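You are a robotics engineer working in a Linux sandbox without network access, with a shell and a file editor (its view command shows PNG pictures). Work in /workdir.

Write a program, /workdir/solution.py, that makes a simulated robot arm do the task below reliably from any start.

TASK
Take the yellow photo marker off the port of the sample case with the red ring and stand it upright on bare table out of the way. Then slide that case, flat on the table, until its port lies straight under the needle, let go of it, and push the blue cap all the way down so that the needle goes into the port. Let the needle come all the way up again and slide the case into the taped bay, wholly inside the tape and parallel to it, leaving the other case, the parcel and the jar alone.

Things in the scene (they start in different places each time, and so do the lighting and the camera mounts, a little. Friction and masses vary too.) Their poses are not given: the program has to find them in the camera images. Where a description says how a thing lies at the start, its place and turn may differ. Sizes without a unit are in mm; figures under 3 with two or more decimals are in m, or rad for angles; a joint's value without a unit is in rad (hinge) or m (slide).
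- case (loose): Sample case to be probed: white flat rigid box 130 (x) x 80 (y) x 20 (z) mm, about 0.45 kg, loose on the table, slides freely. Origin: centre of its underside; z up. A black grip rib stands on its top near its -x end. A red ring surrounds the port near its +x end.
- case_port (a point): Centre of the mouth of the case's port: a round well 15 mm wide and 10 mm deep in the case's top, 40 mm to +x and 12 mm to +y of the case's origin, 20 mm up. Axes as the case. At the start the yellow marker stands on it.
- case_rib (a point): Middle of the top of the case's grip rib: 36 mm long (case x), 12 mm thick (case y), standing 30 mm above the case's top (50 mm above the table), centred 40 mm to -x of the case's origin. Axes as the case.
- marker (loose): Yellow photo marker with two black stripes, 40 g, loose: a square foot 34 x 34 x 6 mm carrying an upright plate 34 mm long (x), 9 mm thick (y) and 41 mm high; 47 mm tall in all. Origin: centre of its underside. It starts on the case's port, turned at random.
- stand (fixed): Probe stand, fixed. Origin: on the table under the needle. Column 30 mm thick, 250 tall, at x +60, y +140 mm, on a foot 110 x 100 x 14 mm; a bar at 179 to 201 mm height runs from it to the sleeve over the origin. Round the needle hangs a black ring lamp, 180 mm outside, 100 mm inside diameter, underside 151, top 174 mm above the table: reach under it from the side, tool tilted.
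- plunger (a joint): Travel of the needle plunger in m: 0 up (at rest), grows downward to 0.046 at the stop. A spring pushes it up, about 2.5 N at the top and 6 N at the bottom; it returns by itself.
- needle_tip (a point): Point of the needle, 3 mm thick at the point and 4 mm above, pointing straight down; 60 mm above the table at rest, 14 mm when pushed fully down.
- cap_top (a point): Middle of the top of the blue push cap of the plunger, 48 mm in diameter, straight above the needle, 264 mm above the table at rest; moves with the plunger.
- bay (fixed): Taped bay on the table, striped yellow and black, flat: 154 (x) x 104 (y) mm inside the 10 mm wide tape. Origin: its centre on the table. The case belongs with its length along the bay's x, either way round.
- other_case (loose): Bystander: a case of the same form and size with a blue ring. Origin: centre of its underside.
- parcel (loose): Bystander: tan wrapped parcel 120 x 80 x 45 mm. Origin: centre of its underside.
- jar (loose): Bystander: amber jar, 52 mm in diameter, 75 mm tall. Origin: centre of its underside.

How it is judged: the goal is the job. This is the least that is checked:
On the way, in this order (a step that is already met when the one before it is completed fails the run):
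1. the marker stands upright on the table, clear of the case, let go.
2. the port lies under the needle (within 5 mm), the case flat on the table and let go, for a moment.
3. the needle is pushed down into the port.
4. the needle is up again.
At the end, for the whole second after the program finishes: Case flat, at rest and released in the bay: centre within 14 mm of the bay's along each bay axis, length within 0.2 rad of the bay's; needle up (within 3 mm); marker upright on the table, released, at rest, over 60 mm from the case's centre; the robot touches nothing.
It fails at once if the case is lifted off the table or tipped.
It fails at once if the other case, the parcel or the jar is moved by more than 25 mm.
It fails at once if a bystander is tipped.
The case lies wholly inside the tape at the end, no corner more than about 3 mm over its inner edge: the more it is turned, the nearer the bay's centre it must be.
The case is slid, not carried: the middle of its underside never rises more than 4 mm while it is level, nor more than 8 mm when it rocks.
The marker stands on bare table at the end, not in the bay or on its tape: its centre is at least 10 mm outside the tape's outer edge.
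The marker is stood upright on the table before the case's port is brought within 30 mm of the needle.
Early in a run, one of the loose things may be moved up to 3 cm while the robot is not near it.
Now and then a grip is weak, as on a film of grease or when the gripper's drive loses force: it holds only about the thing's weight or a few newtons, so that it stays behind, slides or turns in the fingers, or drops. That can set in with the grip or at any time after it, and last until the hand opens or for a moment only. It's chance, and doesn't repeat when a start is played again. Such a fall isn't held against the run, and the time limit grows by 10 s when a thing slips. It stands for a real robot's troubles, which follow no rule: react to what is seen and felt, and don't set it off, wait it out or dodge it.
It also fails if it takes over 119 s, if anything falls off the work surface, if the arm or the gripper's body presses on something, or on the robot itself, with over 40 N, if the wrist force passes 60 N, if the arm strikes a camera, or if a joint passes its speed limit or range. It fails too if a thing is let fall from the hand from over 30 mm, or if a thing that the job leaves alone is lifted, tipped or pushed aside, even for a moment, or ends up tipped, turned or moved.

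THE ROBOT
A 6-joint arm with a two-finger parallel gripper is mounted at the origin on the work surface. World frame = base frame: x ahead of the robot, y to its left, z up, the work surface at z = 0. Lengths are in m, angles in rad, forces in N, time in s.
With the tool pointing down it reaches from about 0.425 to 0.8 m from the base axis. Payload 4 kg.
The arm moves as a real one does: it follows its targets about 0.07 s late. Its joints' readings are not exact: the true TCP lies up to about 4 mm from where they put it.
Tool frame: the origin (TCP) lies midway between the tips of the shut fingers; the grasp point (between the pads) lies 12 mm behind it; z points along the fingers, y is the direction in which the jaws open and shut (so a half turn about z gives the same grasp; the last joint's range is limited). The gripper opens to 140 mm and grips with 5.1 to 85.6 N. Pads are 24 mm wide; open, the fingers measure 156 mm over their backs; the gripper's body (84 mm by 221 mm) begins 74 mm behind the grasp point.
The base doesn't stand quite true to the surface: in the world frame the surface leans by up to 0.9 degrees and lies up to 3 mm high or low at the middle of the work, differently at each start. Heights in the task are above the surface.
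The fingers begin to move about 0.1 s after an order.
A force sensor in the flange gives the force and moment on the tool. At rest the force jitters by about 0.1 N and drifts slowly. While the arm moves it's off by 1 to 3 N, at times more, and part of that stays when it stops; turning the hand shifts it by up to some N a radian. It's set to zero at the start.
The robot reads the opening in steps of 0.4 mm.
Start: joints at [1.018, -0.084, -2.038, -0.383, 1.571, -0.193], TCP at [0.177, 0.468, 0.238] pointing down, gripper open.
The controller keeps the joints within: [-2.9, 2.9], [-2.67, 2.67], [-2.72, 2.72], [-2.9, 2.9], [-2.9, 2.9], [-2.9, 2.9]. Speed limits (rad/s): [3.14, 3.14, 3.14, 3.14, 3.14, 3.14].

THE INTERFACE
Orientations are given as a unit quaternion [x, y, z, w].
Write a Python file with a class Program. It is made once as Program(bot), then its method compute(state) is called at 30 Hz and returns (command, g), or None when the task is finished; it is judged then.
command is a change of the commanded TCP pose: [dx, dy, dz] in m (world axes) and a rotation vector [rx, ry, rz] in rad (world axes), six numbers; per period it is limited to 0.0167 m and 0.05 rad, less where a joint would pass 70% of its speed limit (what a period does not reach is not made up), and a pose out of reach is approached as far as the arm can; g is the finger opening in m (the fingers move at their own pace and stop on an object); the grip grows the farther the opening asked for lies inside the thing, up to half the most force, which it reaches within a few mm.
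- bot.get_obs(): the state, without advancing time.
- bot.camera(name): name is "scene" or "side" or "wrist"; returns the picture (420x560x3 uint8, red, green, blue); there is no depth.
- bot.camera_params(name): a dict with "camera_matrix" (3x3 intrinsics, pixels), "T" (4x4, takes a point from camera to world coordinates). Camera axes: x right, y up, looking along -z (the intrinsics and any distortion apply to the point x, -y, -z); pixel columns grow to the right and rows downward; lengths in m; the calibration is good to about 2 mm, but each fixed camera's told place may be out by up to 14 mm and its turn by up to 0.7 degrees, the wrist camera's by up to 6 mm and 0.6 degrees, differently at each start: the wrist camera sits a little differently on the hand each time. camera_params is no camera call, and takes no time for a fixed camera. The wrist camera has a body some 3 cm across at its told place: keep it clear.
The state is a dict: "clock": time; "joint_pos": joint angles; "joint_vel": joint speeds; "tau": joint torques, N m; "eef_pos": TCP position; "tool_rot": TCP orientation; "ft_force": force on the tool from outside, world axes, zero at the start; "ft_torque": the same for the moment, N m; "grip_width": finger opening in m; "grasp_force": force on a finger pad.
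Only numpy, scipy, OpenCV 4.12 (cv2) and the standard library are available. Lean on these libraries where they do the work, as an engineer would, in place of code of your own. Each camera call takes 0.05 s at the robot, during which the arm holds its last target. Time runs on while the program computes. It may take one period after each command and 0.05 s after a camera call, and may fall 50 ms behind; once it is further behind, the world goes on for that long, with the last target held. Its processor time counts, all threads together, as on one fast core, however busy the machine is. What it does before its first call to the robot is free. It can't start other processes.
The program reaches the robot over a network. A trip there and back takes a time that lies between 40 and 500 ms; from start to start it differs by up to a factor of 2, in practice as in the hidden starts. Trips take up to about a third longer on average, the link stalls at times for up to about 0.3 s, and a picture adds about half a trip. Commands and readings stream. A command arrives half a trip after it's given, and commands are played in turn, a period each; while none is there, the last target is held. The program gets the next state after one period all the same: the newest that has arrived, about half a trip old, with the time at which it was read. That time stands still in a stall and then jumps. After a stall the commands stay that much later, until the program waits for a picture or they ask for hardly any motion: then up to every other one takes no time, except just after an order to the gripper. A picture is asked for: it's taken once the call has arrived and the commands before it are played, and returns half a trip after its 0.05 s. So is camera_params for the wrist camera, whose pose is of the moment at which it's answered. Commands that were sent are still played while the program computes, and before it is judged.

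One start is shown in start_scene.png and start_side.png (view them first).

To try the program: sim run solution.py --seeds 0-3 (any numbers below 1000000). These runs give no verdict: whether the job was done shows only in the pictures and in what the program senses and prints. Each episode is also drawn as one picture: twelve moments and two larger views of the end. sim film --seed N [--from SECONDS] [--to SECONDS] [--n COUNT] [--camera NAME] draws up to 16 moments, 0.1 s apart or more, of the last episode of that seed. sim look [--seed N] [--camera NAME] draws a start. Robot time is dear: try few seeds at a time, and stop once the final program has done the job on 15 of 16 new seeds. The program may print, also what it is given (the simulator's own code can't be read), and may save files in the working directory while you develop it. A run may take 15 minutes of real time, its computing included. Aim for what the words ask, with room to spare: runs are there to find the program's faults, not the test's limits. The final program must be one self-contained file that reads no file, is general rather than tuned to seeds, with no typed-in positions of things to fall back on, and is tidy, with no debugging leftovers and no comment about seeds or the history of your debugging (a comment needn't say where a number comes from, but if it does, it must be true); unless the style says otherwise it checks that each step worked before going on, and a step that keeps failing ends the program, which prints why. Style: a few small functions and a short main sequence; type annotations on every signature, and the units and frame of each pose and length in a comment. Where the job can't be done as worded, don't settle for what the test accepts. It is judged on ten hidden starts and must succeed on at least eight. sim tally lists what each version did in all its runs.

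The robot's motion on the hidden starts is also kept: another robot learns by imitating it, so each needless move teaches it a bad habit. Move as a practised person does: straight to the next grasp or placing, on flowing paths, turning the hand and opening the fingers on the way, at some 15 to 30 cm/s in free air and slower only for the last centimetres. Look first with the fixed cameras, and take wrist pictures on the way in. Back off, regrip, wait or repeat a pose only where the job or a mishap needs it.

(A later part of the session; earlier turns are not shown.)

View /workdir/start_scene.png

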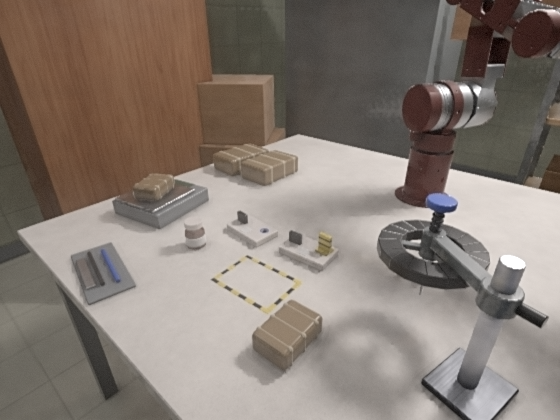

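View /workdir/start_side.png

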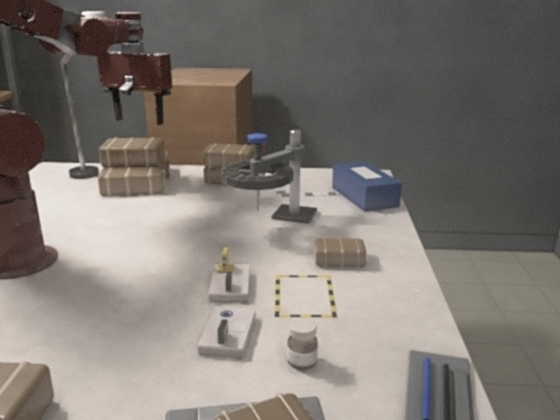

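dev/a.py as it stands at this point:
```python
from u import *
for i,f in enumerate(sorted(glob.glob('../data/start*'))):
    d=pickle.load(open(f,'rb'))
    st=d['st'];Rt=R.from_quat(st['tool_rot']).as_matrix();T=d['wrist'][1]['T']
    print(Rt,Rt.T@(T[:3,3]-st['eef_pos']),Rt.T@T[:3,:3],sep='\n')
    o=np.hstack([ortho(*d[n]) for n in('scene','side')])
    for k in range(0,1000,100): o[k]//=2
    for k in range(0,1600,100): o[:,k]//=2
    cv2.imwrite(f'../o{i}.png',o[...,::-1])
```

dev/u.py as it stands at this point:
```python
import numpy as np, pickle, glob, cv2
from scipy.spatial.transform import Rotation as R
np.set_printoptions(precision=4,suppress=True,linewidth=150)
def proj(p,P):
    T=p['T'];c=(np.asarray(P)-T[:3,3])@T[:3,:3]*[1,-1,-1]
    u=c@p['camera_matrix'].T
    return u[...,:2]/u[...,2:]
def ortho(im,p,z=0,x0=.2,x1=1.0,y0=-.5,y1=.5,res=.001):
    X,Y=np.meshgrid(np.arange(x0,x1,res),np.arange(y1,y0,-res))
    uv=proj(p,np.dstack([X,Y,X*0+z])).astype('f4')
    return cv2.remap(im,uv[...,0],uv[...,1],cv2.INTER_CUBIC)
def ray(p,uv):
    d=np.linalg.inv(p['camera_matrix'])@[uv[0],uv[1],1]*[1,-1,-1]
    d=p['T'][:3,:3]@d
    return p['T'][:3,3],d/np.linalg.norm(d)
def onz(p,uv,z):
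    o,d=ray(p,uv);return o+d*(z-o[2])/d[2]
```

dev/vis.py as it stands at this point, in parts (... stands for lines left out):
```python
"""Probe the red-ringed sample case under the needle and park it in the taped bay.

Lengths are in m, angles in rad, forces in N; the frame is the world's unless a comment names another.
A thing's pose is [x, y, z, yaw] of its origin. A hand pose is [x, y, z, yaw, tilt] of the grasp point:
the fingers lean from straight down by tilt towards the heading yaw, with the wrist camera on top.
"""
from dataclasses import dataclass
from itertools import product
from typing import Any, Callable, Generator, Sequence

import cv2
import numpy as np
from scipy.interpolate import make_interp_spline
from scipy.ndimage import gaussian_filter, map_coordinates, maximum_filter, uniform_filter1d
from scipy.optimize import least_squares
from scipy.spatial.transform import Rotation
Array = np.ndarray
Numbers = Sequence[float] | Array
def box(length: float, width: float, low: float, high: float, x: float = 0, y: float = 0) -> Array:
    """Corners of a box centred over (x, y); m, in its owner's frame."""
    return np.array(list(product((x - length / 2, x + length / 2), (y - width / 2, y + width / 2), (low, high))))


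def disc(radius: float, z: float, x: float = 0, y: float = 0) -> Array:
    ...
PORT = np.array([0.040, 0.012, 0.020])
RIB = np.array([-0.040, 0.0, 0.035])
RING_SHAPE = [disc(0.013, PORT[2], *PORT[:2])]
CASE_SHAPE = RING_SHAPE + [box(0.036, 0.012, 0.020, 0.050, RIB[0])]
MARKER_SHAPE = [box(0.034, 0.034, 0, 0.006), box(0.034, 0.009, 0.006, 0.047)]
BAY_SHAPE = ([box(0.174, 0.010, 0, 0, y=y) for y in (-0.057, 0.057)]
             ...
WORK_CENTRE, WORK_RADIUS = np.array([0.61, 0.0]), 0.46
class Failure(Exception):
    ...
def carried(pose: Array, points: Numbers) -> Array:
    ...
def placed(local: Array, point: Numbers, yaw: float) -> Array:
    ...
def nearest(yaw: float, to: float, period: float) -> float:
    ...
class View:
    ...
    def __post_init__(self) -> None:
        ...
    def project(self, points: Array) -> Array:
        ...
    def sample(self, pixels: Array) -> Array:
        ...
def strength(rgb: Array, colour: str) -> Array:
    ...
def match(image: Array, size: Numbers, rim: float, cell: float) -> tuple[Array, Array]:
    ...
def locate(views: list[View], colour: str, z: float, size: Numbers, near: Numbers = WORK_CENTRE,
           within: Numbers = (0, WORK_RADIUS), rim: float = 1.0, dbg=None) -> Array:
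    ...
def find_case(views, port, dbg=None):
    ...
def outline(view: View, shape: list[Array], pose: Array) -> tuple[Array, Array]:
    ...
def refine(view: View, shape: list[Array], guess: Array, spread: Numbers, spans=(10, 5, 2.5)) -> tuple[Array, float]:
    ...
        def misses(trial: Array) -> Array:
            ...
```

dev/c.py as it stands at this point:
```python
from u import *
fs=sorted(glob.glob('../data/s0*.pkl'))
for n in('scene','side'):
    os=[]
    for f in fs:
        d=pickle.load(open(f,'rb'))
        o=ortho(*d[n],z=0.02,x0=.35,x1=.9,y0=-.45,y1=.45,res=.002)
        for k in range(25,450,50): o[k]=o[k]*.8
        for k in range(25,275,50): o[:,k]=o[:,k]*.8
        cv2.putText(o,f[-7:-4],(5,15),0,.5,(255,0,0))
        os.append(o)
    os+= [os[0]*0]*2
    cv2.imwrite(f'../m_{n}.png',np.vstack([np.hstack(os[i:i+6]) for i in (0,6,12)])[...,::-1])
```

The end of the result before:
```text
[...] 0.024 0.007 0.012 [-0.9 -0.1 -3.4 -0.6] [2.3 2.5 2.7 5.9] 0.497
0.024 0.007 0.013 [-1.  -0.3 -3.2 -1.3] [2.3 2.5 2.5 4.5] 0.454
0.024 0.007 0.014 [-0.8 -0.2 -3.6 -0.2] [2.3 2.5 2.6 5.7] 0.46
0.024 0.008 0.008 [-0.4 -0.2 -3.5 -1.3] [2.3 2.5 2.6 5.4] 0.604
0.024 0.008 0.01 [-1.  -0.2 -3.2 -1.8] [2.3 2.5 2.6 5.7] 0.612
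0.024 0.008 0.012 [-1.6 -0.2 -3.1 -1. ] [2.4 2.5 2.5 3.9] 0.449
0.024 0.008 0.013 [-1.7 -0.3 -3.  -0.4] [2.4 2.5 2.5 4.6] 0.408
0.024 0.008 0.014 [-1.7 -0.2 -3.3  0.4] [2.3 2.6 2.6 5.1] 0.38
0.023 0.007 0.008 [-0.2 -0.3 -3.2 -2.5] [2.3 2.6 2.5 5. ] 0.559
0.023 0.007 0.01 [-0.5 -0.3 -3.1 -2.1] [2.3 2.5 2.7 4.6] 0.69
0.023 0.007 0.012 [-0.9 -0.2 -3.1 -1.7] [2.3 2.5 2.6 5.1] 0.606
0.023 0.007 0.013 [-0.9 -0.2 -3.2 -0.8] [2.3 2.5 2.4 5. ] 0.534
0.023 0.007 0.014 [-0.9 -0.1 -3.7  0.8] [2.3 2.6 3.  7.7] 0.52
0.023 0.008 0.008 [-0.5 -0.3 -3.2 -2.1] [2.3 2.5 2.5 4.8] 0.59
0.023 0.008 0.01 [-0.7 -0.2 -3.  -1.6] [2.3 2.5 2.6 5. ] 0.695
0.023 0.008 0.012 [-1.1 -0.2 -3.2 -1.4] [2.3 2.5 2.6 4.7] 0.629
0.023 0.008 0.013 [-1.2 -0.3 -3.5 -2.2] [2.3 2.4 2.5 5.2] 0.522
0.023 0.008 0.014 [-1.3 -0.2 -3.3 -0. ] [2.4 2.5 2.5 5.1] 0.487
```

```bash
cd /workdir; cat > solution.py <<'E'
"""Probe the red-ringed sample case under the needle and park it in the taped bay.

Lengths are in m, angles in rad, forces in N; the frame is the world's unless a comment names another.
A thing's pose is [x, y, z, yaw] of its origin. A hand pose is [x, y, z, yaw, tilt] of the grasp point:
the fingers lean from straight down by `tilt` towards the heading `yaw`, the wrist camera on top.
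"""
from dataclasses import dataclass
from itertools import product
from typing import Any, Callable, Generator, Sequence

import cv2
import numpy as np
from scipy.interpolate import BSpline
from scipy.ndimage import gaussian_filter, maximum_filter, uniform_filter1d
from scipy.optimize import least_squares
from scipy.spatial.transform import Rotation

Array = np.ndarray
Numbers = Sequence[float] | Array
Command = tuple[Array, float]  # change of the TCP pose (m, rad; world axes) and finger opening (m)
Motion = Generator[Command, None, Any]


# ---------------------------------------------------------------- geometry

def box(length: float, width: float, low: float, high: float, x: float = 0, y: float = 0) -> Array:
    """Corners of a box centred over (x, y); m, in its owner's frame."""
    return np.array(list(product((x - length / 2, x + length / 2), (y - width / 2, y + width / 2), (low, high))))


def disc(radius: float, x: float, y: float, z: float) -> Array:
    """Rim of a level disc centred on (x, y, z); m, in its owner's frame."""
    angle = np.linspace(0, 2 * np.pi, 24, endpoint=False)
    return np.c_[np.cos(angle), np.sin(angle), np.zeros(24)] * radius + (x, y, z)


def fingers(opening: float, length: float) -> list[Array]:
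    """The last `length` of the two tapered fingers; m, tool frame."""
    ends = ((0.007, -0.001), (0.007 + 0.075 * length, -length))  # thickness, z
    return [np.vstack([box(0.024, thick, z, z, y=side * (opening + thick) / 2) for thick, z in ends])
            for side in (-1, 1)]


def carried(pose: Array, points: Numbers) -> Array:
    """World places of points (m) given in the frame of a thing's pose."""
    c, s = np.cos(pose[3]), np.sin(pose[3])
    return np.asarray(points) @ np.array([[c, s, 0], [-s, c, 0], [0, 0, 1]]) + pose[:3]


def placed(local: Array, point: Array, yaw: float) -> Array:
    """Pose of a thing turned by `yaw` whose point `local` (m, own frame) lies at `point` (m, world)."""
    return np.append(point[:3] - carried(np.array([0, 0, 0, yaw]), local), yaw)


def nearest(yaw: float, to: float, period: float) -> float:
    """The equivalent of `yaw`, under a symmetry of that period, that lies nearest to `to`; rad."""
    return to + (yaw - to + period / 2) % period - period / 2


def heading(vector: Array) -> float:
    """Direction of a vector seen from above; rad."""
    return float(np.arctan2(vector[1], vector[0]))


def apart(a: Array, b: Array) -> float:
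    """Level distance between two points or poses; m."""
    return float(np.hypot(*(a[:2] - b[:2])))


def turn_of(hand: Array) -> Rotation:
    """Orientation of the tool frame in the world for a hand pose."""
    return Rotation.from_euler("ZYX", [hand[3], -hand[4], np.pi])


def backed(hand: Array, distance: float) -> Array:
    """A hand pose drawn back along the fingers by `distance` (m)."""
    return hand - np.r_[turn_of(hand).apply([0, 0, distance]), 0, 0]


def curve(way: Sequence[Array]) -> Array:
    """Poses along a smooth path from the first pose to the last, rounding the corners at the others."""
    degree = min(2, len(way) - 1)
    knots = np.r_[np.zeros(degree), np.linspace(0, 1, len(way) - degree + 1), np.ones(degree)]
    return BSpline(knots, np.array(way), degree)(np.linspace(0, 1, 20 * len(way)))


# Points and convex solids in their owner's frame; m.
PORT = np.array([0.040, 0.012, 0.020])
RIB = np.array([-0.040, 0.0, 0.035])
RIB_GRIP = np.array([-0.044, 0.0, 0.047])
MARKER_GRIP = np.array([0.0, 0.0, 0.033])
RING_SHAPE = [disc(0.013, *PORT)]
CASE_SHAPE = RING_SHAPE + [box(0.036, 0.012, 0.020, 0.050, RIB[0])]
CASE_EDGE = np.array([(x, y, 0) for x in np.linspace(-0.065, 0.065, 5) for y in (-0.04, 0, 0.04)])
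MARKER_SHAPE = [box(0.034, 0.034, 0, 0.006), box(0.034, 0.009, 0.006, 0.047)]
BAY_SHAPE = ([box(0.174, 0.010, 0, 0, y=y) for y in (-0.057, 0.057)]
             + [box(0.010, 0.124, 0, 0, x=x) for x in (-0.082, 0.082)])
HAND_BODY = box(0.084, 0.221, -0.100, -0.083)  # front of the gripper's body, tool frame
GRASP_DEPTH = 0.012                            # grasp point behind the TCP
NEEDLE_TIP, CAP_TOP, STROKE = 0.060, 0.264, 0.046  # heights above the table at rest, and the plunger's travel
WORK_CENTRE, WORK_RADIUS, REACH = np.array([0.61, 0.0]), 0.46, 0.89  # the part of the table that is searched; m

PERIOD = 1 / 30                      # s
FREE_SPEED, SLIDE_SPEED = 0.28, 0.13  # m/s
OPEN = 0.056                         # finger opening round the marker and the rib; m
MARKER_TILT, LAMP_TILT, BAY_TILT = np.radians([25, 51, 15])
TRIES = 4


class Failure(Exception):
    """A step did not work; the message says why."""


# ---------------------------------------------------------------- vision

@dataclass
class View:
    """A picture with its calibration."""
    rgb: Array     # scaled so that the table is (1, 1, 1); NaN where the hand hides the scene
    matrix: Array  # intrinsics; pixels
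    pose: Array    # 4x4, camera to world; m

    def __post_init__(self) -> None:
        few = self.rgb[::6, ::6].reshape(-1, 3)
        white = np.median(few[few.sum(1) >= np.percentile(few.sum(1), 70)], axis=0)
        self.rgb = self.rgb.astype(np.float32) / white.astype(np.float32)

    def project(self, points: Array) -> Array:
        """Pixels (column, row) of world points (m)."""
        ray = (points - self.pose[:3, 3]) @ self.pose[:3, :3] * (1, -1, -1) @ self.matrix.T
        return ray[..., :2] / ray[..., 2:]

    def sample(self, pixels: Array) -> Array:
        """Colours at a grid of pixels; NaN outside the picture."""
        return cv2.remap(self.rgb, pixels.astype(np.float32), None, cv2.INTER_LINEAR, borderValue=(np.nan,) * 3)


COLOURS: dict[str, Callable[[Array, Array, Array], Array]] = {
    "yellow": lambda r, g, b: np.minimum(r, g) - b - np.abs(r - g) / 2,
    "blue": lambda r, g, b: b - np.maximum(r, g),
    "red": lambda r, g, b: r - g - np.abs(g - b) / 2,
    "tan": lambda r, g, b: np.minimum(r - g, g - b),
    "black": lambda r, g, b: 0.75 - r - 2 * np.abs(r - b),
    "tape": lambda r, g, b: (r + g) / 2 - b,
}


def match(image: Array, cell: float, size: Numbers, rim: float) -> tuple[Array, Array]:
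    """Per cell (m) of a plan view: how well a rectangle of `size` (m), filled `rim` (m) deep, fits, and its yaw."""
    half = int((np.hypot(*size) / 2 + 0.012) / cell)
    x, y = np.mgrid[-half:half + 1, -half:half + 1] * cell
    yaws = np.arange(0, np.pi, np.pi / 20) if size[0] != size[1] else np.zeros(1)
    scores = []
    for c, s in zip(np.cos(yaws), np.sin(yaws)):
        outside = np.maximum(np.abs(c * x + s * y) - size[0] / 2, np.abs(c * y - s * x) - size[1] / 2)
        on = (outside <= 0) & (outside > -rim)
        off = (outside < 0.012) & ~on
        scores.append(cv2.filter2D(image, -1, (on / on.sum() - off / off.sum()).astype(np.float32)))
    return np.max(scores, axis=0), yaws[np.argmax(scores, axis=0)]


def locate(views: list[View], colour: str, z: float, size: Numbers, near: Array = WORK_CENTRE,
           within: Numbers = (0, WORK_RADIUS), rim: float = 1.0) -> Array:
    """Rough pose of a coloured patch of `size` at height `z`, a distance `within` from `near`; all m."""
    cell = 0.005 if within[1] > 0.2 else 0.002
    steps = np.arange(-within[1] - max(size) / 2, within[1] + max(size) / 2, cell)
    grid = np.stack(np.meshgrid(near[0] + steps, near[1] + steps, [z], indexing="ij"), -1)[:, :, 0]
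    distance = np.hypot(*np.meshgrid(steps, steps))
    allowed = (distance >= within[0]) & (distance <= within[1]) & (np.hypot(grid[..., 0], grid[..., 1]) < REACH)
    plans = [np.moveaxis(view.sample(view.project(grid)), -1, 0) for view in views]
    maps = [match(np.nan_to_num(COLOURS[colour](*rgb) / (rgb.max(0) + 0.15)).clip(0), cell, size, rim)
            for rgb in plans]
    # The cameras disagree by a few cm, mostly along their lines of sight: pair their peaks, then cross the lines.
    agreed = np.prod([maximum_filter(score.clip(0) * allowed, int(0.04 / cell)) for score, _ in maps], axis=0)
    if agreed.max() < 0.01 ** len(views):
        raise Failure(f"no {colour} patch is seen where one is expected")
    allowed &= np.abs(grid - grid.reshape(-1, 3)[agreed.argmax()]).max(-1) <= 0.02 + cell
    weights, pull, turn = np.zeros((2, 2)), np.zeros(2), 0j
    for view, (score, yaws) in zip(views, maps):
        peak = np.unravel_index((score * allowed).argmax(), score.shape)
        sight = grid[peak][:2] - view.pose[:2, 3]
        weight = np.eye(2) - 0.85 * np.outer(sight, sight) / (sight @ sight)
        weights, pull, turn = weights + weight, pull + weight @ grid[peak][:2], turn + np.exp(2j * yaws[peak])
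    return np.r_[np.linalg.solve(weights, pull), z, np.angle(turn) / 2]


def outline(view: View, shape: list[Array], pose: Array) -> tuple[Array, Array]:
    """Points (m, own frame) along a shape's silhouette, and its outward normals in the picture."""
    pixels = [view.project(carried(pose, solid)).astype(np.float32) for solid in shape]
    hulls = [cv2.convexHull(corners, returnPoints=False)[:, 0] for corners in pixels]
    points, normals = [], []
    for solid, corners, hull in zip(shape, pixels, hulls):
        others = [c[h] for c, h in zip(pixels, hulls) if c is not corners]
        for a, b in zip(hull, np.roll(hull, -1)):
            side = corners[b] - corners[a]
            count = int(np.hypot(*side) / 6) + 1
            for share in (np.arange(count) + 0.5) / count:
                if all(cv2.pointPolygonTest(o, (corners[a] + share * side).tolist(), True) < -1 for o in others):
                    points.append(solid[a] + share * (solid[b] - solid[a]))
                    normals.append(np.array([side[1], -side[0]]) / np.hypot(*side))
    return np.array(points), np.array(normals)


def refine(view: View, shape: list[Array], guess: Array, spread: Numbers,
           spans: Numbers = (12, 6, 3)) -> tuple[Array, float]:
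    """Fit a shape that is darker in blue than its ground to the edges within `spans` (pixels) of its outline.

    `spread` (m, m, m, rad) is the doubt about the guess. Gives the pose and the share of the unhidden
    outline that lies on an edge."""
    pose = guess
    for span in spans:
        points, normals = outline(view, shape, pose)
        steps = np.arange(-span, span + 0.1, 0.25)
        start = view.project(carried(pose, points))
        blue = view.sample(start[:, None] + normals[:, None] * steps[:, None])[..., 2]
        shown = np.isfinite(blue).all(1)
        rise = uniform_filter1d(np.gradient(np.nan_to_num(blue), 0.25, axis=1), 5, axis=1)
        shift, found = steps[rise.argmax(1)], shown & (rise.max(1) > 0.05)

        def misses(trial: Array) -> Array:
            """Pixels from the outline at a trial pose to the edges found."""
            return (((view.project(carried(trial, points)) - start) * normals).sum(1) - shift)[found]

        pose = least_squares(lambda trial: np.r_[misses(trial), (trial - guess) / spread], pose,
                             x_scale=spread, loss="cauchy", f_scale=span / 3, max_nfev=8).x
    return pose, np.sum(np.abs(misses(pose)) < 1.5) / max(shown.sum(), 20)


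def case_behind(views: list[View], port: Array, z: float) -> Array:
    """Rough pose of the case on a table at height `z` (m) whose port lies about under the point `port` (m)."""
    rib = locate(views, "black", z + RIB[2], (0.02, 0.02), port, (0.05, 0.115))
    return placed(RIB, rib, heading(port - rib) - heading(PORT - RIB))


def see_marker(view: View, near: Array, levels: Numbers) -> Array:
    """Pose of the marker, upright within 7 cm of `near` (m) at about one of the heights `levels` (m)."""
    fits = []
    for z in levels:
        x, y, _, _ = locate([view], "yellow", z + 0.018, (0.034, 0.034), near, (0, 0.07))
        fits += [refine(view, MARKER_SHAPE, np.array([x, y, z, yaw]), (0.01, 0.01, 0.004, 0.5), (12, 6))
                 for yaw in np.arange(0, np.pi, np.pi / 6)]
    pose, fit = refine(view, MARKER_SHAPE, max(fits, key=lambda f: f[1])[0], (0.01, 0.01, 0.004, 0.5), (6, 3))
    if fit < 0.6:
        raise Failure("the marker is not seen standing upright")
    return pose


def see_case(view: View, guess: Array, held: bool = False, doubt: float = 0.0002) -> Array:
    """Pose of the red-ringed case, its height known to `doubt` (m); the fingers hide a held case's rib."""
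    port = locate([view], "red", guess[2] + PORT[2], (0.024, 0.024), carried(guess, PORT), (0, 0.08))
    yaw = guess[3] if held else nearest(case_behind([view], port, guess[2])[3], guess[3], 2 * np.pi)
    pose, fit = refine(view, RING_SHAPE if held else CASE_SHAPE, placed(PORT, port, yaw),
                       (0.01, 0.01, doubt, 0.001 if held else 0.2))
    if fit < 0.6:
        raise Failure("the case with the red ring is not seen")
    return pose


def see_bay(view: View, guess: Array) -> Array:
    """Pose of the bay, the way round that `guess` has it."""
    rough = locate([view], "tape", guess[2], (0.174, 0.124), guess, (0, 0.04), rim=0.01)
    rough[3] = nearest(rough[3], guess[3], np.pi)
    pose, fit = refine(view, BAY_SHAPE, rough, (0.01, 0.01, 0.0005, 0.2))
    if fit < 0.3:
        raise Failure("the bay's tape is not seen")
    return pose


def see_needle(view: View, guess: Array) -> Array:
    """The needle's tip (m): the lower end of a thin upright bar near `guess`, taken to be at its height."""
    eye, cell = view.pose[:3, 3], 0.00025
    across = np.array([guess[1] - eye[1], eye[0] - guess[0], 0]) / apart(guess, eye)
    steps = np.arange(-0.035, 0.035, cell)
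    wall = guess + steps[:, None, None] * (0, 0, 1) + steps[None, :, None] * across  # upright, facing the camera
    grey = np.nan_to_num(view.sample(view.project(wall)).mean(-1))
    slope = gaussian_filter(grey, (2, 1.5), order=(0, 1))
    left, right = np.roll(slope, 6, axis=1), np.roll(slope, -6, axis=1)
    bar = np.sqrt(np.clip(-left * right, 0, 0.02 ** 2)) * (np.minimum(np.roll(grey, 16, 1), np.roll(grey, -16, 1)) > 0.3)
    run = uniform_filter1d(bar, 41, axis=0, mode="constant")
    end = (run[40:] - run[:-40])[:, 20:-20]
    row, column = np.unravel_index(end.argmax(), end.shape)
    if end.max() < 0.003:
        raise Failure("the needle is not seen")
    ray = wall[row + 20, column + 20] - eye
    return eye + ray * (guess[2] - eye[2]) / ray[2]


# ---------------------------------------------------------------- planning

def footprint(pose: Array, length: float = 0, width: float = 0, radius: float = 0) -> Array:
    """A rectangle at a thing's pose grown by `radius`: [x, y, yaw, half length, half width, radius]; m, rad."""
    return np.array([pose[0], pose[1], pose[3], length / 2, width / 2, radius])


def see_bystanders(views: list[View]) -> list[Array]:
    """Footprints of the other case, the parcel and the jar."""
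    return [footprint(case_behind(views, locate(views, "blue", PORT[2], (0.022, 0.022)), 0), 0.13, 0.08),
            footprint(locate(views, "tan", 0.03, (0.1, 0.1)), radius=0.072),
            footprint(locate(views, "red", 0.04, (0.044, 0.044)), radius=0.026)]


def clearance(points: Array, things: Sequence[Array]) -> Array:
    """Level distance (m) from each point to the nearest footprint; negative inside."""
    x, y, yaw, length, width, radius = np.array(things).T
    local = (points[..., :1] - x + 1j * (points[..., 1:2] - y)) * np.exp(-1j * yaw)
    u, v = np.abs(local.real) - length, np.abs(local.imag) - width
    return (np.hypot(u.clip(0), v.clip(0)) + np.maximum(u, v).clip(None, 0) - radius).min(-1)


def plan_slide(case: Array, goal: Array, things: list[Array]) -> Array:
    """Case poses along a short route to `goal` that bows away from the footprints in `things`."""
    span = goal - case
    bends = np.linspace(-0.3, 0.3, 9)[:, None] * (-span[1], span[0], 0, 0)
    routes = np.array([curve([case, case + span / 4 + a, goal - span / 4 + b, goal]) for a, b in product(bends, bends)])
    edge = np.exp(1j * routes[:, ::4, 3:]) * (CASE_EDGE @ (1, 1j, 0)) + routes[:, ::4, :2] @ [[1], [1j]]
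    gaps = clearance(np.stack([edge.real, edge.imag], -1), things).min(-1)
    lengths = np.linalg.norm(np.diff(routes[..., :2], axis=1), axis=-1).sum(1)
    return routes[np.argmin(lengths + 200 * ((0.05 - gaps).clip(0) ** 2).mean(1))]


def plan_spot(marker: Array, case: Array, probed: Array, bay: Array, things: list[Array]) -> Array:
    """A near place [x, y] (m) for the marker, clear of the things, the bay, the lamp and both slides."""
    slides = np.r_[plan_slide(case, probed, things)[::8], plan_slide(probed, bay, things)[::8]]
    lamp = footprint(np.append(carried(probed, PORT), 0), radius=0.09)
    keep_off = things + [lamp, footprint(bay, 0.174, 0.124)] + [footprint(pose, 0.13, 0.08) for pose in slides]
    spots = marker[:2] + np.mgrid[-0.25:0.251:0.01, -0.25:0.251:0.01].reshape(2, -1).T
    spots = spots[np.abs(np.hypot(*spots.T) - 0.59) < 0.16]
    rib = footprint(np.append(carried(case, RIB), case[3]), 0.036, 0.012)
    on_the_way = clearance(np.linspace(marker[:2], spots, 12), things + [rib]).min(0)
    room = np.minimum(clearance(spots, keep_off), on_the_way + 0.03)
    best = np.argmax(room.clip(None, 0.075) - 0.12 * np.linalg.norm(spots - marker[:2], axis=1))
    if room[best] < 0.035:
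        raise Failure("there is no free place for the marker")
    return spots[best]


# ---------------------------------------------------------------- the arm

class Arm:
    """The robot, moved by hand poses, with its newest state and its cameras."""

    def __init__(self, bot: Any) -> None:
        self.bot, self.state, self.opening = bot, bot.get_obs(), 0.14
        self.synchronise()
        # The fingers' known shape shows where the wrist camera really sits on the hand.
        told = bot.camera_params("wrist")
        self.matrix, self.mount = told["camera_matrix"], np.linalg.solve(self.tool(), told["T"])  # camera to tool; m
        offset, fit = refine(View(bot.camera("wrist"), self.matrix, self.mount), fingers(self.opening, 0.04),
                             np.zeros(4), (0.004, 0.004, 0.004, 0.01), (20, 10, 5, 3))
        if fit > 0.4:
            self.mount[:3, 3] -= offset[:3]
            self.mount[:3] = Rotation.from_euler("z", -offset[3]).as_matrix() @ self.mount[:3]

    def tool(self) -> Array:
        """The tool frame as last read: 4x4, tool to world; m."""
        turn = Rotation.from_quat(self.state["tool_rot"]).as_matrix()
        return np.r_[np.c_[turn, self.state["eef_pos"]], [[0, 0, 0, 1]]]

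    def sensed(self) -> Array:
        """The hand pose as last read."""
        x, _, z, tcp = self.tool()[:3].T
        return np.r_[tcp - GRASP_DEPTH * z, heading(x), np.arcsin(x[2])]

    def synchronise(self) -> None:
        """Take the reading of an arm that rests in free air for its commanded pose."""
        self.pose, self.tcp, self.turn = self.sensed(), self.state["eef_pos"], Rotation.from_quat(self.state["tool_rot"])

    def step(self, pose: Array) -> Command:
        """The command that takes the hand to `pose` in one period."""
        turn = turn_of(pose)
        tcp = pose[:3] + turn.apply([0, 0, GRASP_DEPTH])
        change = np.r_[tcp - self.tcp, (turn * self.turn.inv()).as_rotvec()]
        self.pose, self.tcp, self.turn = pose.copy(), tcp, turn
        return change, self.opening

    def timed(self, path: Array, speed: float) -> Array:
        """Hand poses along `path`, one per period, easing into `speed` (m/s) and more gently out of it."""
        along = np.r_[0, np.linalg.norm(np.diff(path, axis=0) * (1, 1, 1, 0.24, 0.24), axis=1).cumsum()]
        ramps = min(0.9, 0.3 + 4 * along[-1])  # s
        time = np.arange(PERIOD / 2, max(along[-1] / speed + ramps / 2, ramps), PERIOD)
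        pace = np.minimum(time / (0.4 * ramps), (time[-1] + PERIOD / 2 - time) / (0.6 * ramps)).clip(0, 1)
        done = np.cumsum(1 - np.cos(np.pi * pace))
        return np.stack([np.interp(done / done[-1] * along[-1], along, part) for part in path.T], axis=1)

    def move(self, *way: Array, speed: float = FREE_SPEED, opening: float | None = None) -> Motion:
        """Flow by the hand poses of `way` to the last, setting the opening (m) once under way."""
        poses = self.timed(curve([self.pose, *way]), speed)
        for index, pose in enumerate(poses):
            if opening is not None and index > len(poses) / 3:
                self.opening = opening
            yield self.step(pose)

    def wait(self, seconds: float, done: Callable[[], bool] = lambda: False) -> Motion:
        """Hold still for that long, or until `done`."""
        for _ in range(round(seconds / PERIOD)):
            if done():
                return
            yield self.step(self.pose)

    def holds(self, thickness: float) -> bool:
        """Whether the fingers press on something of about that thickness (m)."""
        return self.state["grasp_force"] > 1 and abs(self.state["grip_width"] - thickness) < 0.005

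    def grip(self, thickness: float, squeeze: float) -> Motion:
        """Close the fingers `squeeze` inside a thing of that thickness (m); says whether it is held."""
        self.opening = thickness - squeeze
        yield from self.wait(1.5, lambda: self.holds(thickness) and self.state["grip_width"] < thickness + 0.001)
        return self.holds(thickness)

    def release(self) -> Motion:
        """Open the fingers and give them the time to do so."""
        self.opening = OPEN
        yield from self.wait(0.3)

    def feel_down(self, lead: float, force: float, floor: float) -> Motion:
        """Sink until pushed up with `force` (N, as read) or down to the height `floor` (m); says which.

        The target stays within `lead` (m) of the reading, which bounds the force however late the link is."""
        for _ in range(round(6 / PERIOD)):
            if self.state["ft_force"][2] > force or self.sensed()[2] < floor:
                break
            z = np.clip(self.sensed()[2] - lead, self.pose[2] - 0.0004, self.pose[2])
            yield self.step(np.r_[self.pose[:2], z, self.pose[3:]])
        return self.state["ft_force"][2] > force

    def look(self) -> Motion:
        """Let the arm settle and take a wrist picture, with the hand blanked out; gives the View."""
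        yield from self.wait(0.1)
        picture = self.bot.camera("wrist")
        self.state = self.bot.get_obs()
        if self.state["grasp_force"] < 1:
            self.synchronise()
        view = View(picture, self.matrix, self.tool() @ self.mount)
        hidden = np.zeros(picture.shape[:2], np.uint8)
        for solid in fingers(self.state["grip_width"], 0.09) + [HAND_BODY]:
            corners = view.project(solid @ self.tool()[:3, :3].T + self.state["eef_pos"])
            cv2.fillConvexPoly(hidden, cv2.convexHull(corners.astype(np.int32)), 1)
        view.rgb[cv2.dilate(hidden, np.ones((9, 9))) > 0] = np.nan
        return view

    def survey(self) -> list[View]:
        """Pictures from the two fixed cameras."""
        told = {name: self.bot.camera_params(name) for name in ("scene", "side")}
        return [View(self.bot.camera(name), c["camera_matrix"], c["T"]) for name, c in told.items()]


# ---------------------------------------------------------------- the steps

def on_rib(case: Array, tilt: float) -> Array:
    """Hand pose that grips the rib of a case."""
    return np.r_[carried(case, RIB_GRIP), case[3], tilt]


def under(tip: Array) -> Array:
    """Pose of the case with its port under the needle's tip (m), heading so that the tilted arm is at ease."""
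    return placed(PORT, tip - (0, 0, NEEDLE_TIP - PORT[2]), heading(tip) + 1.15)


def clear_marker(arm: Arm, way: list[Array], marker: Array, case: Array,
                 spot_for: Callable[[Array, Array], Array]) -> Motion:
    """Stand the marker on the table, coming by the hand poses `way`; gives the marker's and the case's pose."""
    facing, levels = heading(marker) + np.pi / 2 + 0.05, [marker[2]]
    for attempt in range(TRIES):
        over = backed(np.r_[carried(marker, MARKER_GRIP), facing, MARKER_TILT], 0.09)
        yield from arm.move(*way, over - np.r_[carried(np.array([0, 0, 0, facing]), (0.02, 0, 0)), 0, 0], opening=OPEN)
        view = yield from arm.look()
        marker = see_marker(view, marker, levels)
        if attempt == 0:
            case = case_behind([view], marker, marker[2] - PORT[2])
            spot = spot_for(marker, case)
        # Either pair of the plate's sides will do, so the hand never turns its long side to the lamp.
        yaw = nearest(marker[3], np.radians(87), np.pi / 2)
        thickness = 0.009 if abs(np.cos(yaw - marker[3])) > 0.5 else 0.034
        grasp = np.r_[carried(marker, MARKER_GRIP), yaw, MARKER_TILT]
        yield from arm.move(backed(grasp, 0.045), grasp, speed=0.2)
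        if (yield from arm.grip(thickness, 0.001)):
            down = np.r_[spot, case[2] + MARKER_GRIP[2], facing, MARKER_TILT]
            high = max(grasp[2], down[2]) + 0.014
            way = [np.r_[grasp[:2], high, grasp[3:]], np.r_[(3 * grasp + down)[:2] / 4, high, grasp[3:]],
                   np.r_[spot, high, down[3:]], down + (0, 0, 0.003, 0, 0)]
            for pose in arm.timed(curve([arm.pose, *way]), 0.2):
                if not arm.holds(thickness):
                    break
                marker = np.append(arm.sensed()[:3] - MARKER_GRIP, 0)
                yield arm.step(pose)
            else:
                yield from arm.feel_down(0.0025, arm.state["ft_force"][2] + 3, down[2] - 0.006)
        yield from arm.release()
        levels, way = [case[2], case[2] + PORT[2]], [backed(arm.pose, 0.05)]
        if apart(marker, spot) < 0.03:
            marker = see_marker((yield from arm.look()), spot, levels[:1])
            if apart(marker, spot) < 0.015:
                return marker, case
    raise Failure("the marker keeps slipping from the fingers")


def reach_rib(arm: Arm, case: Array, tilt: float) -> Motion:
    """Put the open fingers astride the rib of the case at about that pose; gives the pose seen on the way in."""
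    over = backed(on_rib(case, tilt), 0.07)
    clear = backed(arm.pose, 0.06 / np.cos(arm.pose[4]))
    yield from arm.move(clear, np.r_[over[:2], max(over[2], clear[2]), over[3:]], over)
    case = see_case((yield from arm.look()), case, doubt=0.005)
    yield from arm.move(backed(on_rib(case, tilt), 0.035), on_rib(case, tilt), speed=0.2)
    return case


def slide(arm: Arm, route: Array, tilt: float) -> Motion:
    """Slide the held case along its poses `route`, easing the hand to `tilt`; gives the case's reckoned pose."""
    grip = np.r_[carried(np.array([0, 0, 0, -route[0, 3]]), arm.pose[:3] - route[0, :3])[:2], RIB_GRIP[2]]
    twist, start = arm.pose[3] - route[0, 3], arm.pose[2]
    tilts = np.linspace(arm.pose[4], tilt, len(route))
    for pose in arm.timed(np.array([np.r_[carried(c, grip), c[3] + twist, t] for c, t in zip(route, tilts)]), SLIDE_SPEED):
        if not arm.holds(0.012):
            break
        # The table leans a little: aiming just below the height read keeps the case lightly pressed onto it.
        pose[2] = np.clip(arm.sensed()[2] - 0.0005, start - 0.007, start + 0.007)
        yield arm.step(pose)
    hand = arm.pose if arm.holds(0.012) else arm.sensed()
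    return placed(grip, hand, hand[3] - twist)


def bring(arm: Arm, case: Array, goal: Array, see_goal: Callable[[View, Array], Array], tilt: float,
          tolerance: float, things: list[Array]) -> Motion:
    """Slide the case, its rib between the open fingers, to within `tolerance` (m) of `goal` and let go.

    `see_goal` corrects the goal pose from a wrist picture. Gives the poses of the case and the goal."""
    for _ in range(TRIES):
        yield from arm.grip(0.012, 0.0015)
        case = placed(RIB_GRIP, arm.pose, arm.pose[3])
        route = plan_slide(case, goal, things)
        route = route[np.hypot(*(route - goal)[:, :2].T) > 0.03]
        if len(route) > 10:
            case = yield from slide(arm, route, tilt)
        if arm.holds(0.012):
            view = yield from arm.look()
            case = see_case(view, case, held=True)
            if apart(carried(case, RIB_GRIP), arm.pose) < 0.008:
                goal = see_goal(view, np.r_[goal[:2], case[2], goal[3]])
                case = yield from slide(arm, curve([case, goal]), tilt)
        arrived = arm.holds(0.012) and apart(case, goal) < 0.001
        yield from arm.release()
        if arrived:
            view = yield from arm.look()
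            case = see_case(view, case)
            if apart(carried(case, RIB_GRIP), arm.pose) < 0.008:
                goal = see_goal(view, np.r_[goal[:2], case[2], goal[3]])
                if apart(carried(case, PORT), carried(goal, PORT)) < tolerance and abs(case[3] - goal[3]) < 0.06:
                    return case, goal
                yield from arm.move(on_rib(case, arm.pose[4]))
                continue
        case = yield from reach_rib(arm, case, arm.pose[4])
    raise Failure("the case does not get to its place")


def press_cap(arm: Arm, tip: Array) -> Motion:
    """Push the cap over the needle's tip (m) down to its stop, and come back to the same hand pose."""
    home = arm.pose
    corner = GRASP_DEPTH * np.cos(home[4]) + 0.012 * np.sin(home[4])  # lowest edge of the fingers below the grasp point
    touch = np.r_[tip[:2], tip[2] - NEEDLE_TIP + CAP_TOP + corner, home[3:]]
    up, out = np.array([0, 0, 1, 0, 0]), backed(home, 0.08)
    way = [out, np.r_[out[:2], touch[2:]] + 0.03 * up, touch + 0.03 * up]
    yield from arm.move(*way, touch + 0.008 * up, opening=0.0)
    free = arm.state["ft_force"][2]
    yield from arm.move(touch - (STROKE - 0.004) * up, speed=0.07)
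    stopped = yield from arm.feel_down(0.0016, free + 13, touch[2] - STROKE - 0.012)
    yield from arm.move(touch + 0.008 * up, speed=0.12)
    yield from arm.move(*way[::-1], home, opening=OPEN)
    if not stopped:
        raise Failure("the cap's stop was not felt")


def job(bot: Any, arm: Arm) -> Motion:
    """The main sequence."""
    views = arm.survey()
    tip = np.append(locate(views, "blue", CAP_TOP - 0.006, (0.044, 0.044))[:2], NEEDLE_TIP)
    marker = np.r_[locate(views, "yellow", 0.04, (0.026, 0.026))[:2], PORT[2], 0]
    bay = locate(views, "tape", 0, (0.174, 0.124), rim=0.01)
    bay[3] = nearest(bay[3], under(tip)[3], np.pi)
    things = see_bystanders(views)

    past_lamp = [np.r_[0.48 * tip[:2] / np.hypot(*tip[:2]), arm.pose[2], np.pi / 2, MARKER_TILT / 2],
                 np.r_[marker[:2] - (0, 0.03), arm.pose[2], np.pi / 2, MARKER_TILT]]
    marker, case = yield from clear_marker(arm, past_lamp, marker, marker,
                                           lambda m, c: plan_spot(m, c, under(tip), bay, things))
    things = see_bystanders(arm.survey()) + [footprint(marker, radius=0.024)]

    def see_probing(view: View, goal: Array) -> Array:
        """Pose of the case under the needle, corrected from a picture."""
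        seen = see_needle(view, carried(goal, (*PORT[:2], NEEDLE_TIP)))
        return placed(PORT, seen - (0, 0, NEEDLE_TIP - PORT[2]), goal[3])

    case = yield from reach_rib(arm, case, LAMP_TILT)
    case, probed = yield from bring(arm, case, under(tip), see_probing, LAMP_TILT, 0.002, things)
    yield from press_cap(arm, carried(probed, (*PORT[:2], NEEDLE_TIP)))
    if apart(see_probing((yield from arm.look()), probed), probed) > 0.003:
        raise Failure("the needle has not come up again")
    yield from bring(arm, case, bay, see_bay, BAY_TILT, 0.005, things)
    yield from arm.move(backed(arm.pose, 0.08))


class Program:
    """Plays the main sequence, one command a period."""

    def __init__(self, bot: Any) -> None:
        cv2.setNumThreads(1)
        self.arm = Arm(bot)
        self.commands = job(bot, self.arm)

    def compute(self, state: dict[str, Any]) -> Command | None:
        self.arm.state = state
        try:
            return next(self.commands, None)
        except Failure as failure:
            print(f"Stopped: {failure}.")
            return None
E
cat > dev/tail.py <<'E'

# ---- development recorder
import pickle as _pk, time as _t, traceback as _tb
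np.set_printoptions(precision=4,suppress=True,linewidth=170)
_L={'st':[],'calls':[],'pics':[]}
_cur={}
def _wrap(name,show=True):
    f=globals()[name]
    def g(*a,**k):
        t=_t.process_time()
        try: r=f(*a,**k)
        except Exception as e:
            _L['calls'].append((name,_cur['bot'].get_obs()['clock'],a,k,None,0));print('  !',name,e);raise
        if name=='refine': _cur['fit']=r[1];_cur['ref']=r; return r
        dt=_t.process_time()-t;c=_cur['arm'].state['clock']
        _L['calls'].append((name,c,a,k,r,_cur.get('fit')))
        if show: print(f'{c:5.1f} {name} {dt:.2f}s',np.array(r)[:,:3].round(3).tolist() if name=='see_bystanders' else r,'fit %.2f'%_cur.get('fit',0) if name in('see_case','see_marker','see_bay') else '')
        return r
    globals()[name]=g
for _n in ('refine','see_marker','see_case','see_bay','see_needle','plan_spot','see_bystanders'): _wrap(_n)
_wrap('plan_slide',False)
_P=Program
class _Bot:
    def __init__(s,b): s.b=b;s.get_obs=b.get_obs;s.camera_params=b.camera_params
    def camera(s,n):
        im=s.b.camera(n);_L['pics'].append((n,im,s.b.get_obs(),s.b.camera_params(n) if n!='wrist' else None));return im
class Program(_P):
    def __init__(s,bot):
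        _cur['bot']=bot;super().__init__(_Bot(bot));_cur['arm']=s.arm;print('mount',_cur.get('ref'))
    def compute(s,st):
        try: c=super().compute(st)
        except Exception: print(_tb.format_exc());c=None
        g=s.commands;names=[]
        while g is not None and getattr(g,'gi_frame',None): names.append(g.gi_code.co_name);g=g.gi_yieldfrom
        _L['st'].append((st,s.arm.pose.copy(),s.arm.sensed(),s.arm.opening,'/'.join(names[1:])))
        if c is None:
            cv=lambda x:('V',x.rgb.astype('f2'),x.matrix,x.pose) if isinstance(x,View) else [cv(y) for y in x] if isinstance(x,(list,tuple)) else x
            _L['calls']=[(n,t,cv(a),k,r,f) for n,t,a,k,r,f in _L['calls']];_L['mount']=s.arm.mount
            k=f'{_t.time():.3f}';_pk.dump(_L,open(f'/workdir/data/run_{k}.pkl','wb'));print('KEY',k)
        return c
E
cat > dev/go.sh <<'E'
#!/bin/bash
cd /workdir; cat solution.py dev/tail.py > dev/rec.py
sim run dev/rec.py --seeds $1 > r.txt
python3 - <<'P'
import re,os
t=open('/workdir/r.txt').read()
for b in re.split(r'(?m)^(?=seed \d+: )',t):
    m=re.match(r'seed (\d+): ',b);k=re.search(r'KEY (\S+)',b)
    if m and k: os.rename(f'/workdir/data/run_{k[1]}.pkl',f'/workdir/data/r{m[1]}.pkl')
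P
grep -v KEY r.txt
E
chmod +x dev/go.sh; cat > dev/tv.py <<'E'
import sys;sys.path.insert(0,'..')
from u import *
from solution import *
import time
cv2.setNumThreads(1)
fs=sorted(glob.glob('../data/s0*.pkl'))
out=[]
def fp(im,f,c):
    P=lambda p:((np.array(p)-(.3,.45))*(500,-500)).astype('i4')
    if f[5]: cv2.circle(im,P(f[:2]).tolist(),int(f[5]*500),c,1)
    else: cv2.polylines(im,[P(carried(np.r_[f[:2],0,f[2]],box(2*f[3],2*f[4],0,0)[[0,2,6,4]])[:,:2])],True,c,1)
for f in fs:
    d=pickle.load(open(f,'rb'));t=time.process_time()
    views=[View(d[n][0],d[n][1]['camera_matrix'],d[n][1]['T']) for n in('scene','side')]
    tip = np.append(locate(views, "blue", CAP_TOP - 0.006, (0.044, 0.044))[:2], NEEDLE_TIP)
    marker = np.r_[locate(views, "yellow", 0.04, (0.026, 0.026))[:2], PORT[2], 0]
    bay = locate(views, "tape", 0, (0.174, 0.124), rim=0.01)
    bay[3] = nearest(bay[3], under(tip)[3], np.pi)
    things = see_bystanders(views);t1=time.process_time()
    case=case_behind(views,marker,0)
    spot=plan_spot(marker,case,under(tip),bay,things);t2=time.process_time()
    things.append(footprint(np.r_[spot,0,0],radius=.024))
    im=ortho(*d['side'],z=0,x0=.3,x1=.9,y0=-.45,y1=.45,res=.002)
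    g=[]
    for r,c in((plan_slide(case,under(tip),things),(255,0,0)),(plan_slide(under(tip),bay,things),(0,140,0))):
        for p in list(r[::16])+[r[-1]]: fp(im,footprint(p,.13,.08),c)
        g.append(round(min(clearance(carried(p,CASE_EDGE),things).min() for p in r),3))
    for x in things+[footprint(np.r_[tip,0],radius=.09)]: fp(im,x,(0,0,255))
    print(f[-7:-4],round(t1-t,2),round(t2-t1,2),spot,apart(spot,marker),g)
    out.append(im)
out+=[im*0]*2
cv2.imwrite('../m0.png',np.vstack([np.hstack(out[i:i+6]) for i in range(0,18,6)])[...,::-1])
E
cd dev; python3 tv.py
```

View /workdir/m0.png

```text
000 0.35 0.05 [0.4287 0.046 ] 0.10816653826391966 [np.float64(0.04), np.float64(0.031)]
001 0.36 0.07 [ 0.4185 -0.1056] 0.12206555615733701 [np.float64(0.055), np.float64(0.052)]
002 0.34 0.05 [0.4642 0.068 ] 0.12083045973594571 [np.float64(0.052), np.float64(0.043)]
003 0.29 0.05 [ 0.4246 -0.0757] 0.12 [np.float64(0.049), np.float64(0.048)]
004 0.33 0.06 [ 0.4594 -0.0054] 0.10770329614269006 [np.float64(0.054), np.float64(0.05)]
005 0.32 0.05 [0.4198 0.113 ] 0.1824828759089466 [np.float64(0.053), np.float64(0.04)]
006 0.32 0.05 [0.4293 0.0418] 0.11661903789690599 [np.float64(0.049), np.float64(0.039)]
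007 0.3 0.05 [0.4122 0.1286] 0.1835755975068582 [np.float64(0.05), np.float64(0.054)]
008 0.29 0.05 [0.4387 0.0337] 0.14422205101855953 [np.float64(0.051), np.float64(0.052)]
009 0.32 0.05 [0.4413 0.0004] 0.10198039027185568 [np.float64(0.051), np.float64(0.073)]
010 0.31 0.07 [0.4133 0.12  ] 0.21840329667841557 [np.float64(0.044), np.float64(0.04)]
011 0.32 0.06 [0.4329 0.0355] 0.12083045973594571 [np.float64(0.044), np.float64(0.037)]
012 0.31 0.05 [ 0.5437 -0.1762] 0.11313708498984759 [np.float64(-0.031), np.float64(0.052)]
013 0.29 0.05 [0.4253 0.0651] 0.13038404810405296 [np.float64(0.056), np.float64(0.043)]
014 0.29 0.05 [ 0.439  -0.0292] 0.1104536101718726 [np.float64(0.045), np.float64(0.051)]
015 0.29 0.05 [0.4266 0.0859] 0.17088007490635065 [np.float64(0.054), np.float64(0.044)]
```

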